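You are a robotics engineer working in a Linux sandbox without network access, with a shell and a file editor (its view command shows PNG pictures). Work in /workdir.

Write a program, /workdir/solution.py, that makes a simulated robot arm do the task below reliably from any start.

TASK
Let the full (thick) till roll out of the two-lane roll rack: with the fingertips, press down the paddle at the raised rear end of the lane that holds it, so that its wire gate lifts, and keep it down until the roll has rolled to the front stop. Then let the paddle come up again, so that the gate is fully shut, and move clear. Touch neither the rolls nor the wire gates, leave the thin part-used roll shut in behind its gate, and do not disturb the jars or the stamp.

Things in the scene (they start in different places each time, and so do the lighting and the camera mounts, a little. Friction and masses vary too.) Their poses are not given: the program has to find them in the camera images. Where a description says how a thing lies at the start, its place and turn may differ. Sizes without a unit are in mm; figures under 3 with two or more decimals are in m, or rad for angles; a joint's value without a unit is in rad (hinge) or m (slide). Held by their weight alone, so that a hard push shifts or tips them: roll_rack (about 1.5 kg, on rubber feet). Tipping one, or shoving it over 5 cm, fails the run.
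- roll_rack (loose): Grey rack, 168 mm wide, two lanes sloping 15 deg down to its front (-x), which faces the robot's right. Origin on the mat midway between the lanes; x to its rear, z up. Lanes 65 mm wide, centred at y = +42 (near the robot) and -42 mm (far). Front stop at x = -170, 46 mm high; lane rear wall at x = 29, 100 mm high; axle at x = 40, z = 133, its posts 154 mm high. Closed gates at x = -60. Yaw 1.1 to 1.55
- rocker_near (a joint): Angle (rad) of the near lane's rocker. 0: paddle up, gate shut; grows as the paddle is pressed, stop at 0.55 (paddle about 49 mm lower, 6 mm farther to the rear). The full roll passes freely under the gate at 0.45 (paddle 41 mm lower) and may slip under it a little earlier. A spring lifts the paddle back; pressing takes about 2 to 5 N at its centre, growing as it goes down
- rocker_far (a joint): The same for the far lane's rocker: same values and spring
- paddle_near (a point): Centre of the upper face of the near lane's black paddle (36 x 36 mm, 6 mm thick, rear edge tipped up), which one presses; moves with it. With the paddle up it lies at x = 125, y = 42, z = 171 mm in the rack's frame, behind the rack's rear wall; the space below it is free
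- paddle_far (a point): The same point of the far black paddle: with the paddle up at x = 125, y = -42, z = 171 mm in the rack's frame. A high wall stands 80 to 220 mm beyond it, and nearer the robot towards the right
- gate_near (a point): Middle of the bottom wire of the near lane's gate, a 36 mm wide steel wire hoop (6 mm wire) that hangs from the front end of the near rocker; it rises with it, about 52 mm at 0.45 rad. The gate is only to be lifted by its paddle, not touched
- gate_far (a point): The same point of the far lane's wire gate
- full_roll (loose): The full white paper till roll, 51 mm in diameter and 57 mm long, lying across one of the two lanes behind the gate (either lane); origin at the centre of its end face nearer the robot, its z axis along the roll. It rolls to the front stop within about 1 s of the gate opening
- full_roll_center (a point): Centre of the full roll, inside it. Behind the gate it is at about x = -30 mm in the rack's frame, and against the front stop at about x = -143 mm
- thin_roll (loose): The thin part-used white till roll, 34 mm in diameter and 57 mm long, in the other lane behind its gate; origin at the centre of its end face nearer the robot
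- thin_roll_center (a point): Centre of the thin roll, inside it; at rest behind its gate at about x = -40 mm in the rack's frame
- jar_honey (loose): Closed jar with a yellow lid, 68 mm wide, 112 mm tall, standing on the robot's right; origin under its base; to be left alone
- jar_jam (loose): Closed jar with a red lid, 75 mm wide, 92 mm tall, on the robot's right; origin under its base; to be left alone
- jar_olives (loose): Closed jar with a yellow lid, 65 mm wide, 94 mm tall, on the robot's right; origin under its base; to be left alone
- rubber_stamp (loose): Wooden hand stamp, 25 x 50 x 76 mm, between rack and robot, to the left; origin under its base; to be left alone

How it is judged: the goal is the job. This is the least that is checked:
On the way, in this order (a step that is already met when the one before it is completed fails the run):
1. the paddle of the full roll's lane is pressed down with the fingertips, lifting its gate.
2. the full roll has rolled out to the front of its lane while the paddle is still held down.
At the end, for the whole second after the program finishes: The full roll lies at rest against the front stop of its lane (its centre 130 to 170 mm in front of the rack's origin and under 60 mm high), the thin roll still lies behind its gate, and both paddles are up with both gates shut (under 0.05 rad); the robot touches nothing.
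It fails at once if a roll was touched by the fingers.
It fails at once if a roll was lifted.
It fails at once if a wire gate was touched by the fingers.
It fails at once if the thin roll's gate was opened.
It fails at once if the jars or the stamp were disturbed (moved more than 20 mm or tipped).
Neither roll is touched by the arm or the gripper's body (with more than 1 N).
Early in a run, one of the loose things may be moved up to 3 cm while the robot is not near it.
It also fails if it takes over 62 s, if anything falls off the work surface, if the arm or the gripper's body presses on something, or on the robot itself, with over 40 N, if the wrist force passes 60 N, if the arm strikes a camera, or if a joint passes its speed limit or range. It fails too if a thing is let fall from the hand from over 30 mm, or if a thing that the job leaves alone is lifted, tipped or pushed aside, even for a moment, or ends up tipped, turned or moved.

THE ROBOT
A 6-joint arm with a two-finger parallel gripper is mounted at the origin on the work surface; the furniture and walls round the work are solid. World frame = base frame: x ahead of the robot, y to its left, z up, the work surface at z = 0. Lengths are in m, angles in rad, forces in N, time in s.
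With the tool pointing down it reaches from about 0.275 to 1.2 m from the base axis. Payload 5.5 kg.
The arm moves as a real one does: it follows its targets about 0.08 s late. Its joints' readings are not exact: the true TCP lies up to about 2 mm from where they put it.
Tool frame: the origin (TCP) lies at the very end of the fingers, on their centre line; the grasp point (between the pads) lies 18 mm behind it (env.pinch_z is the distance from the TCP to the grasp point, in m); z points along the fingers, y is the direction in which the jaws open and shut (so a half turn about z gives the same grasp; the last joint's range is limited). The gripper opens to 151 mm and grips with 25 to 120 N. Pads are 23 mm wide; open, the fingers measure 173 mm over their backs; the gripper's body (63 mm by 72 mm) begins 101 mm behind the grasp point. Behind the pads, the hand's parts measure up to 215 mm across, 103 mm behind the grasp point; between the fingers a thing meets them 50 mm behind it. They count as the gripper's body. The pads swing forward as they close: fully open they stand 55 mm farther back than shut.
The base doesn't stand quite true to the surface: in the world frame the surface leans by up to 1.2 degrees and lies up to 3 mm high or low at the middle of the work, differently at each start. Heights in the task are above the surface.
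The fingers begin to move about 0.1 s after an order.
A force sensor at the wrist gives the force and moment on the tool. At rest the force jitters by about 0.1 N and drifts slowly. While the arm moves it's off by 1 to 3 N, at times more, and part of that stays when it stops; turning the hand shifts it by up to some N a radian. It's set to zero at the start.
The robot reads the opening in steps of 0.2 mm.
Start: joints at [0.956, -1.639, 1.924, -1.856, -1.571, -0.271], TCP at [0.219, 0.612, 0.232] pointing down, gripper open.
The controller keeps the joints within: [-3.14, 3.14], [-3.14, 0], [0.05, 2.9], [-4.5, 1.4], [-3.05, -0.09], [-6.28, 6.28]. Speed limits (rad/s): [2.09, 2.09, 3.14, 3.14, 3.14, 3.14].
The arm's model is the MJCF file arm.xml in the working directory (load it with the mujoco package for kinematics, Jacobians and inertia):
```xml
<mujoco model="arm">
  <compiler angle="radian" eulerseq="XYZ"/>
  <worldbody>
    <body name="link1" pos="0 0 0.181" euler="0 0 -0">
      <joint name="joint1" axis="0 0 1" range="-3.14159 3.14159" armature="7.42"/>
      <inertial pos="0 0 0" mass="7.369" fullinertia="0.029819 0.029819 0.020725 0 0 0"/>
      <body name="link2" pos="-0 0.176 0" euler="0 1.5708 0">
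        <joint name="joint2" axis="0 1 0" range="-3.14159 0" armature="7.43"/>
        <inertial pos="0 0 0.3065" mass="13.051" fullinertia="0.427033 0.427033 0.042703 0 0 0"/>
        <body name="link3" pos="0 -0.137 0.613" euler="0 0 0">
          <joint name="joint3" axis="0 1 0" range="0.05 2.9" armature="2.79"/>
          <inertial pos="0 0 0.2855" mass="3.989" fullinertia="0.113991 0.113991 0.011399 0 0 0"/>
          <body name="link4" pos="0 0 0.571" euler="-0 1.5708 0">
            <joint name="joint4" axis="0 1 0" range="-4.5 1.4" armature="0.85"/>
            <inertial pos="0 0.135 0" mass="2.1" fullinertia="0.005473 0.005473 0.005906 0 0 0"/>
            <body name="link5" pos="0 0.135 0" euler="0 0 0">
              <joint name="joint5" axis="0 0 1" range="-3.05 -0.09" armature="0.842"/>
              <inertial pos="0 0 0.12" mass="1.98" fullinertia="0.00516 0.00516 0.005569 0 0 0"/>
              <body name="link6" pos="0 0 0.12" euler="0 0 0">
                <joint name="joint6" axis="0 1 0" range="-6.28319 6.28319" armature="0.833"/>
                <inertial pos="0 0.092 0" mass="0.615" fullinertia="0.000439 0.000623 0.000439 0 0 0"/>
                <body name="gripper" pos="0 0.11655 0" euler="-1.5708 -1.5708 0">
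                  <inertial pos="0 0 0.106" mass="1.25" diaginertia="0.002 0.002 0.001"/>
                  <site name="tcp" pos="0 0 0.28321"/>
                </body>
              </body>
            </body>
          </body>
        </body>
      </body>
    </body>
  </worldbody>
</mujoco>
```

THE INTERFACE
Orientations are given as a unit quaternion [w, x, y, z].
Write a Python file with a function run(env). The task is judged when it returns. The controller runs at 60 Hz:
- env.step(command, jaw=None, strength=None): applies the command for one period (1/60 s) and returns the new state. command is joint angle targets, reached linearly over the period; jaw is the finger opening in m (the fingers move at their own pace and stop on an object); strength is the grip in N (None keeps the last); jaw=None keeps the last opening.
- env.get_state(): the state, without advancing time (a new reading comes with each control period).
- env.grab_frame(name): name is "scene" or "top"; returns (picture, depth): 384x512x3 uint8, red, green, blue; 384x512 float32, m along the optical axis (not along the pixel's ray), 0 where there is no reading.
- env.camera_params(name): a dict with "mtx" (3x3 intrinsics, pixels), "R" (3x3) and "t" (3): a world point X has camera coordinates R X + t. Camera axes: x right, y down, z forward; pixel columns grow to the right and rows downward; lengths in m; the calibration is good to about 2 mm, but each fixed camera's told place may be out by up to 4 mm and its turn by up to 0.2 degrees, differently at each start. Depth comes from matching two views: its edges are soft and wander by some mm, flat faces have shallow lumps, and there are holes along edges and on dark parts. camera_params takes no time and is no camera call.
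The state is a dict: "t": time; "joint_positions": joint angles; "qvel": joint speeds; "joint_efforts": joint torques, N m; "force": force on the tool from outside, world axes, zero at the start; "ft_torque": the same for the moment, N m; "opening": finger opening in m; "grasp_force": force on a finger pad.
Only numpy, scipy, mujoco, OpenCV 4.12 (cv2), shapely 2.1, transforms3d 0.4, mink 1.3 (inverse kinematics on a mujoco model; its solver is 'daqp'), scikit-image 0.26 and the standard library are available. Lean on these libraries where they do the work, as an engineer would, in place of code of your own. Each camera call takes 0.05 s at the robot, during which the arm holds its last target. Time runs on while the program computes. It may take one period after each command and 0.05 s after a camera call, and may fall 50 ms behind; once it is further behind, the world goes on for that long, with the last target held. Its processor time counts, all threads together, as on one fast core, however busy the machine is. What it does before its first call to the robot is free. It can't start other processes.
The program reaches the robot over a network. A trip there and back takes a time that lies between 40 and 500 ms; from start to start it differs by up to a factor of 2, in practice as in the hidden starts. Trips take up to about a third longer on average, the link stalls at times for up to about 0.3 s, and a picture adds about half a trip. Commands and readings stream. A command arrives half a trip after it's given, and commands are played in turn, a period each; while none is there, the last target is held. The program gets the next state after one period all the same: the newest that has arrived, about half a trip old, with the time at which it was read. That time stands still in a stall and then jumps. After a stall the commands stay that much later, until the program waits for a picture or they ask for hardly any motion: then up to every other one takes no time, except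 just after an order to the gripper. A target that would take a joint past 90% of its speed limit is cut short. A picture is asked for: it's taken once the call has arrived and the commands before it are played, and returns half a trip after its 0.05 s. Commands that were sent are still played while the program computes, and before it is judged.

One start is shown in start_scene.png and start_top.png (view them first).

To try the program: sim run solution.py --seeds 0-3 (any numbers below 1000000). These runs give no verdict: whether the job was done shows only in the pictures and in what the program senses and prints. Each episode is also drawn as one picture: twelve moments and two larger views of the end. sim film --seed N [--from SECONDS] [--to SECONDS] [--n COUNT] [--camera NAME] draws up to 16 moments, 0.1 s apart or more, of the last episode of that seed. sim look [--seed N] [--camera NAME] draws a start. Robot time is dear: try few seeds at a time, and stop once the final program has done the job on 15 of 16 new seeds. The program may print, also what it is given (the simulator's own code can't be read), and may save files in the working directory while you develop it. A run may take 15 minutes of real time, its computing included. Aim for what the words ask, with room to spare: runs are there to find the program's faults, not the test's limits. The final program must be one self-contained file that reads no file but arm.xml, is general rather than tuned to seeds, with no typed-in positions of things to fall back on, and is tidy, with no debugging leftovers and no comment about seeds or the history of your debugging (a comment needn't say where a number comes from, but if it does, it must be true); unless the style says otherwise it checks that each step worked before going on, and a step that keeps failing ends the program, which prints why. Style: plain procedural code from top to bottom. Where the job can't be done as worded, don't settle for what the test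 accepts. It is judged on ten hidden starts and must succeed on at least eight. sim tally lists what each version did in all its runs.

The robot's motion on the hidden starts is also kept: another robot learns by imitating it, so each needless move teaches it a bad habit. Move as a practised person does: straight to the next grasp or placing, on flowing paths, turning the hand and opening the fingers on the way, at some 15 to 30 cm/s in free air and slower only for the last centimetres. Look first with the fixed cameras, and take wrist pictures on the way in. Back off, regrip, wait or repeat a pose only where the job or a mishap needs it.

View /workdir/start_scene.png

View /workdir/start_top.png

```bash
cd /workdir; ls -la; sim --help; sim run --help; sim look --help; sim film --help; nproc
```

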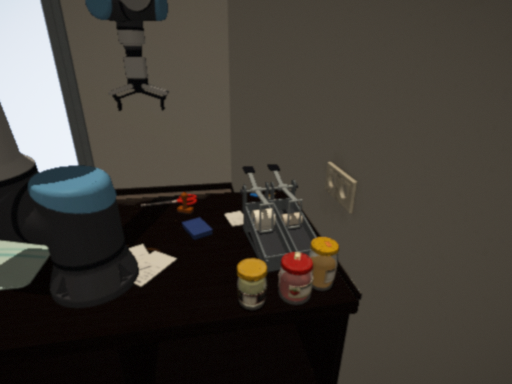

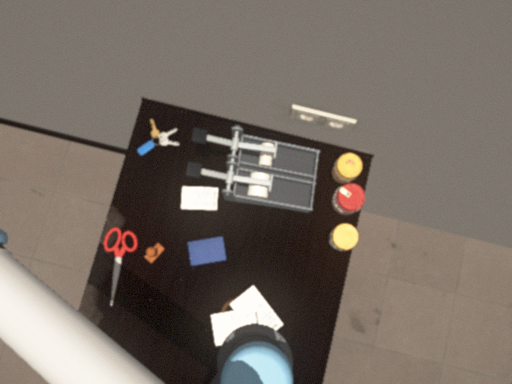

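```text
total 536
drwxr-xr-x  3 agent agent   4096 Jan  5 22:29 .
drwxr-xr-x 23 root  root    4096 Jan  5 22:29 ..
-rw-r--r--  1 agent agent   1917 Jan  1  1970 arm.xml
drwxr-xr-x  2 agent agent   4096 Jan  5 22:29 pics
-rw-r--r--  1 agent agent 219836 Jan  1  1970 start_scene.png
-rw-r--r--  1 agent agent 307489 Jan  1  1970 start_top.png
usage: sim [-h] {run,look,film,tally} ...

positional arguments:
  {run,look,film,tally}

options:
  -h, --help            show this help message and exit
usage: sim run [-h] [--seeds SEEDS] [--film] program

positional arguments:
  program

options:
  -h, --help     show this help message and exit
  --seeds SEEDS
  --film
usage: sim look [-h] [--seed SEED] [--camera CAMERA]

options:
  -h, --help       show this help message and exit
  --seed SEED
  --camera CAMERA
usage: sim film [-h] [--seed SEED] [--from START] [--to STOP] [--n N]
                [--camera CAMERA]

options:
  -h, --help       show this help message and exit
  --seed SEED
  --from START
  --to STOP
  --n N
  --camera CAMERA
4
```

```bash
cd /workdir; mkdir -p data; cat > cap.py <<'E'
import numpy as np, pickle, time
def run(env):
    d={'s':env.get_state()}
    for n in ['top','scene']:
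        d[n]=[env.grab_frame(n) for _ in range(2)]
        d[n+'_p']=env.camera_params(n)
        print(env.get_state()['t'])
    k='%08d'%(abs(d['top_p']['t'][0])*1e8%1e8)
    pickle.dump(d,open(f'data/{k}.pkl','wb'))
    print(k,env.pinch_z,d['s'],d['top_p'],d['scene_p'])
E
sim run cap.py --seeds 0-7; ls data pics
```

```text
seed 0: ran (4.43 s)
  peaks (forces smoothed over 0.04 s; joint_speed as a share of its limit): {'wrist_N': 0.03, 'joint_speed': 0.0}
  printed:
    1.3333
    2.875
    01712409 0.018 {'t': 0.0, 'joint_positions': array([ 0.95598819, -1.63870637,  1.92422241, -1.85629566, -1.57079895,
           -0.27103087]), 'qvel': array([ 0.00136343, -0.00069236, -0.00242406, -0.00123341, -0.00226493,
           -0.00033756]), 'joint_efforts': array([ 1.44138406e-02, -4.10712381e+01, -4.70896184e+01, -4.50500922e+00,
           -1.39308629e-02,  2.70343431e-03]), 'force': array([0., 0., 0.]), 'ft_torque': array([-6.41817990e-05, -9.03058416e-04,  5.46269427e-04]), 'grasp_force': 0.0, 'opening': 0.150903} {'mtx': array([[536.30332085,   0.        , 258.40440821],
           [  0.        , 536.30332085, 183.5750385 ],
           [  0.        ,   0.        ,   1.        ]]), 'R': array([[ 0.00401652, -0.99995473, -0.0086264 ],
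           [-0.98459482, -0.00244656, -0.17483434],
           [ 0.17480532,  0.00919573, -0.98456007]]), 't': array([0.0171241 , 0.46487834, 1.35831548])} {'mtx': array([[311.42692839,   0.        , 259.77231504],
           [  0.        , 311.42692839, 191.66781379],
           [  0.        ,   0.        ,   1.        ]]), 'R': array([[ 0.88380493, -0.46663477, -0.03377632],
           [-0.22124453, -0.35324095, -0.90899488],
           [ 0.41223744,  0.81084698, -0.41543649]]), 't': array([-0.37660158,  0.20287998,  0.76764328])}
seed 1: ran (4.56 s)
  peaks (forces smoothed over 0.04 s; joint_speed as a share of its limit): {'wrist_N': 0.04, 'joint_speed': 0.0}
  printed:
    1.3667
    2.9833
    00702051 0.018 {'t': 0.0, 'joint_positions': array([ 0.9560024 , -1.6386933 ,  1.92420259, -1.85630987, -1.57079486,
           -0.27099278]), 'qvel': array([-0.00036542,  0.00053676, -0.00241805, -0.0001141 ,  0.00283594,
            0.00229176]), 'joint_efforts': array([-8.93693625e-01, -3.94643692e+01, -4.73846680e+01, -4.56430984e+00,
           -2.53852618e-02,  6.05846871e-03]), 'force': array([0., 0., 0.]), 'ft_torque': array([0.01046696, 0.00697757, 0.00394407]), 'grasp_force': 0.0, 'opening': 0.150903} {'mtx': array([[536.30332085,   0.        , 258.40440821],
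           [  0.        , 536.30332085, 183.5750385 ],
           [  0.        ,   0.        ,   1.        ]]), 'R': array([[-0.01907784, -0.99979632,  0.00658418],
           [-0.9907508 ,  0.01801954, -0.1344922 ],
           [ 0.13434616, -0.00908911, -0.99089278]]), 't': array([0.00702052, 0.43339334, 1.37052741])} {'mtx': array([[311.42692839,   0.        , 259.77231504],
           [  0.        , 311.42692839, 191.66781379],
           [  0.        ,   0.        ,   1.        ]]), 'R': array([[ 0.88074958, -0.47329122, -0.01660138],
           [-0.21902177, -0.37599693, -0.90036424],
           [ 0.41989242,  0.79663149, -0.43482022]]), 't': array([-0.39879132,  0.21091464,  0.74465082])}
seed 2: ran (3.8 s)
  peaks (forces smoothed over 0.04 s; joint_speed as a share of its limit): {'wrist_N': 0.03, 'joint_speed': 0.0}
  printed:
    1.0667
    2.3083
    01983122 0.018 {'t': 0.0, 'joint_positions': array([ 0.95602184, -1.63869277,  1.92421187, -1.85629695, -1.57081043,
           -0.27098125]), 'qvel': array([-0.00080966, -0.00115275,  0.00164817,  0.00090014,  0.00176842,
           -0.0021239 ]), 'joint_efforts': array([ 2.34137715e-01, -4.14549252e+01, -4.70193826e+01, -4.49085632e+00,
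           -7.87578019e-03, -4.93206939e-03]), 'force': array([0., 0., 0.]), 'ft_torque': array([-0.00016068,  0.00152062,  0.00114669]), 'grasp_force': 0.0, 'opening': 0.150903} {'mtx': array([[536.30332085,   0.        , 258.40440821],
           [  0.        , 536.30332085, 183.5750385 ],
           [  0.        ,   0.        ,   1.        ]]), 'R': array([[-0.02869736, -0.99936374, -0.02117975],
           [-0.98447434,  0.03192776, -0.1726004 ],
           [ 0.17316681,  0.01589775, -0.98476419]]), 't': array([0.01983122, 0.44703053, 1.38155096])} {'mtx': array([[311.42692839,   0.        , 259.77231504],
           [  0.        , 311.42692839, 191.66781379],
           [  0.        ,   0.        ,   1.        ]]), 'R': array([[ 0.88542006, -0.46478849,  0.00172417],
           [-0.19544804, -0.37568817, -0.90590202],
           [ 0.42170058,  0.80176683, -0.42348384]]), 't': array([-0.38906445,  0.18447945,  0.77121209])}
seed 3: ran (4.51 s)
  peaks (forces smoothed over 0.04 s; joint_speed as a share of its limit): {'wrist_N': 0.04, 'joint_speed': 0.0}
  printed:
    1.3167
    2.9667
    01396727 0.018 {'t': 0.0, 'joint_positions': array([ 0.9560079 , -1.63869526,  1.92419736, -1.8562986 , -1.57077559,
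           -0.27100043]), 'qvel': array([-0.00126986,  0.00131344,  0.00019546,  0.00166667, -0.00059586,
           -0.00097756]), 'joint_efforts': array([ 1.05174338e+00, -4.16965397e+01, -4.69712811e+01, -4.47453012e+00,
            5.19079144e-02, -8.33515991e-04]), 'force': array([0., 0., 0.]), 'ft_torque': array([-0.00824006,  0.00129062,  0.0062816 ]), 'grasp_force': 0.0, 'opening': 0.150903} {'mtx': array([[536.30332085,   0.        , 258.40440821],
           [  0.        , 536.30332085, 183.5750385 ],
           [  0.        ,   0.        ,   1.        ]]), 'R': array([[-0.01226301, -0.99985528, -0.01179149],
           [-0.98404478,  0.0141607 , -0.17735654],
           [ 0.17749785,  0.00942843, -0.98407602]]), 't': array([0.01396728, 0.44379069, 1.37092471])} {'mtx': array([[311.42692839,   0.        , 259.77231504],
           [  0.        , 311.42692839, 191.66781379],
           [  0.        ,   0.        ,   1.        ]]), 'R': array([[ 0.89687853, -0.44057893,  0.03871827],
           [-0.14982855, -0.38503244, -0.91065989],
           [ 0.41612535,  0.8109502 , -0.41133863]]), 't': array([-0.38428675,  0.18544082,  0.76044138])}
seed 4: ran (3.95 s)
  peaks (forces smoothed over 0.04 s; joint_speed as a share of its limit): {'wrist_N': 0.06, 'joint_speed': 0.0}
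  printed:
    1.0917
    2.45
    01026704 0.018 {'t': 0.0, 'joint_positions': array([ 0.95600571, -1.63869266,  1.92420782, -1.85628708, -1.57079174,
           -0.27100123]), 'qvel': array([-0.00015299,  0.00066208, -0.00098497, -0.00087353, -0.00187373,
            0.00046994]), 'joint_efforts': array([-6.52135903e-01, -3.95453407e+01, -4.73812633e+01, -4.56063529e+00,
           -2.16275790e-02, -3.62628066e-03]), 'force': array([0., 0., 0.]), 'ft_torque': array([ 0.00146172, -0.00273391,  0.01279334]), 'grasp_force': 0.0, 'opening': 0.150903} {'mtx': array([[536.30332085,   0.        , 258.40440821],
           [  0.        , 536.30332085, 183.5750385 ],
           [  0.        ,   0.        ,   1.        ]]), 'R': array([[-0.03116653, -0.99948502,  0.00763885],
           [-0.98575356,  0.02947275, -0.1655937 ],
           [ 0.16528328, -0.012691  , -0.98616448]]), 't': array([0.01026705, 0.47098007, 1.35673537])} {'mtx': array([[311.42692839,   0.        , 259.77231504],
           [  0.        , 311.42692839, 191.66781379],
           [  0.        ,   0.        ,   1.        ]]), 'R': array([[ 0.88258821, -0.47012159, -0.00487379],
           [-0.22289759, -0.40928699, -0.88476032],
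           [ 0.41395015,  0.78196538, -0.46602083]]), 't': array([-0.39537623,  0.20071577,  0.76051351])}
seed 5: ran (3.68 s)
  peaks (forces smoothed over 0.04 s; joint_speed as a share of its limit): {'wrist_N': 0.05, 'joint_speed': 0.0}
  printed:
    1.0667
    2.1917
    01170214 0.018 {'t': 0.0, 'joint_positions': array([ 0.95600901, -1.63870785,  1.92420394, -1.85632041, -1.57078908,
           -0.27101948]), 'qvel': array([ 0.00079831,  0.00294655, -0.00087108, -0.00260375,  0.00091112,
           -0.0003082 ]), 'joint_efforts': array([ 4.28711548e-02, -4.15088121e+01, -4.70184825e+01, -4.48351279e+00,
           -3.16204229e-02,  2.99104565e-03]), 'force': array([0., 0., 0.]), 'ft_torque': array([-0.01231219, -0.00433033, -0.0010504 ]), 'grasp_force': 0.0, 'opening': 0.150903} {'mtx': array([[536.30332085,   0.        , 258.40440821],
           [  0.        , 536.30332085, 183.5750385 ],
           [  0.        ,   0.        ,   1.        ]]), 'R': array([[-0.01829756, -0.9996975 , -0.01643518],
           [-0.98321868,  0.02097524, -0.18122104],
           [ 0.18151095,  0.01284347, -0.98330505]]), 't': array([0.01170215, 0.45585694, 1.37923816])} {'mtx': array([[311.42692839,   0.        , 259.77231504],
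           [  0.        , 311.42692839, 191.66781379],
           [  0.        ,   0.        ,   1.        ]]), 'R': array([[ 0.87211594, -0.48880534, -0.02197989],
           [-0.20848098, -0.33057718, -0.92046424],
           [ 0.44266179,  0.80733392, -0.39020824]]), 't': array([-0.39162741,  0.22819642,  0.72715927])}
seed 6: ran (3.48 s)
  peaks (forces smoothed over 0.04 s; joint_speed as a share of its limit): {'wrist_N': 0.05, 'joint_speed': 0.0}
  printed:
    0.8667
    2.0333
    01192692 0.018 {'t': 0.0, 'joint_positions': array([ 0.95598683, -1.63871016,  1.9242034 , -1.85630461, -1.57081519,
           -0.27098382]), 'qvel': array([-0.00137608,  0.00217285,  0.00039711, -0.00159635, -0.00087289,
            0.00078556]), 'joint_efforts': array([-7.54857576e-01, -3.98999260e+01, -4.73107063e+01, -4.54080352e+00,
           -2.81413551e-02,  2.96970928e-03]), 'force': array([0., 0., 0.]), 'ft_torque': array([ 0.00152285, -0.00823952,  0.00568145]), 'grasp_force': 0.0, 'opening': 0.150903} {'mtx': array([[536.30332085,   0.        , 258.40440821],
           [  0.        , 536.30332085, 183.5750385 ],
           [  0.        ,   0.        ,   1.        ]]), 'R': array([[ 0.0227865 , -0.99972379, -0.00575439],
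           [-0.98809353, -0.02164464, -0.15232427],
           [ 0.15215764,  0.00915681, -0.98831382]]), 't': array([-0.01192693,  0.4438305 ,  1.39366196])} {'mtx': array([[311.42692839,   0.        , 259.77231504],
           [  0.        , 311.42692839, 191.66781379],
           [  0.        ,   0.        ,   1.        ]]), 'R': array([[ 0.88014506, -0.47358717, -0.03255555],
           [-0.23392976, -0.37303015, -0.89784485],
           [ 0.4130636 ,  0.79784942, -0.43910678]]), 't': array([-0.38833905,  0.23301469,  0.75158445])}
seed 7: ran (3.17 s)
  peaks (forces smoothed over 0.04 s; joint_speed as a share of its limit): {'wrist_N': 0.03, 'joint_speed': 0.0}
  printed:
    0.7667
    1.7167
    01143855 0.018 {'t': 0.0, 'joint_positions': array([ 0.95599199, -1.63869209,  1.92420025, -1.85632587, -1.57079178,
           -0.27101472]), 'qvel': array([-0.00109175,  0.00012778,  0.00095292, -0.00028381,  0.00212261,
           -0.00144443]), 'joint_efforts': array([ 5.52575395e-01, -4.18920023e+01, -4.69392021e+01, -4.45900462e+00,
           -2.27795755e-03, -9.28976771e-03]), 'force': array([0., 0., 0.]), 'ft_torque': array([ 0.00970965, -0.00338437, -0.00896496]), 'grasp_force': 0.0, 'opening': 0.150903} {'mtx': array([[536.30332085,   0.        , 258.40440821],
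           [  0.        , 536.30332085, 183.5750385 ],
           [  0.        ,   0.        ,   1.        ]]), 'R': array([[-0.01661752, -0.99982468,  0.0086294 ],
           [-0.9860035 ,  0.01495462, -0.16605259],
           [ 0.16589442, -0.011268  , -0.98607914]]), 't': array([-0.01143855,  0.44158109,  1.35403156])} {'mtx': array([[311.42692839,   0.        , 259.77231504],
           [  0.        , 311.42692839, 191.66781379],
           [  0.        ,   0.        ,   1.        ]]), 'R': array([[ 0.86605004, -0.49977877, -0.01336069],
           [-0.20145572, -0.32438849, -0.92422275],
           [ 0.45757286,  0.80311474, -0.38161996]]), 't': array([-0.392741  ,  0.21755719,  0.7448449 ])}
8 run
data:
00702051.pkl
01026704.pkl
01143855.pkl
01170214.pkl
01192692.pkl
01396727.pkl
01712409.pkl
01983122.pkl

pics:
```

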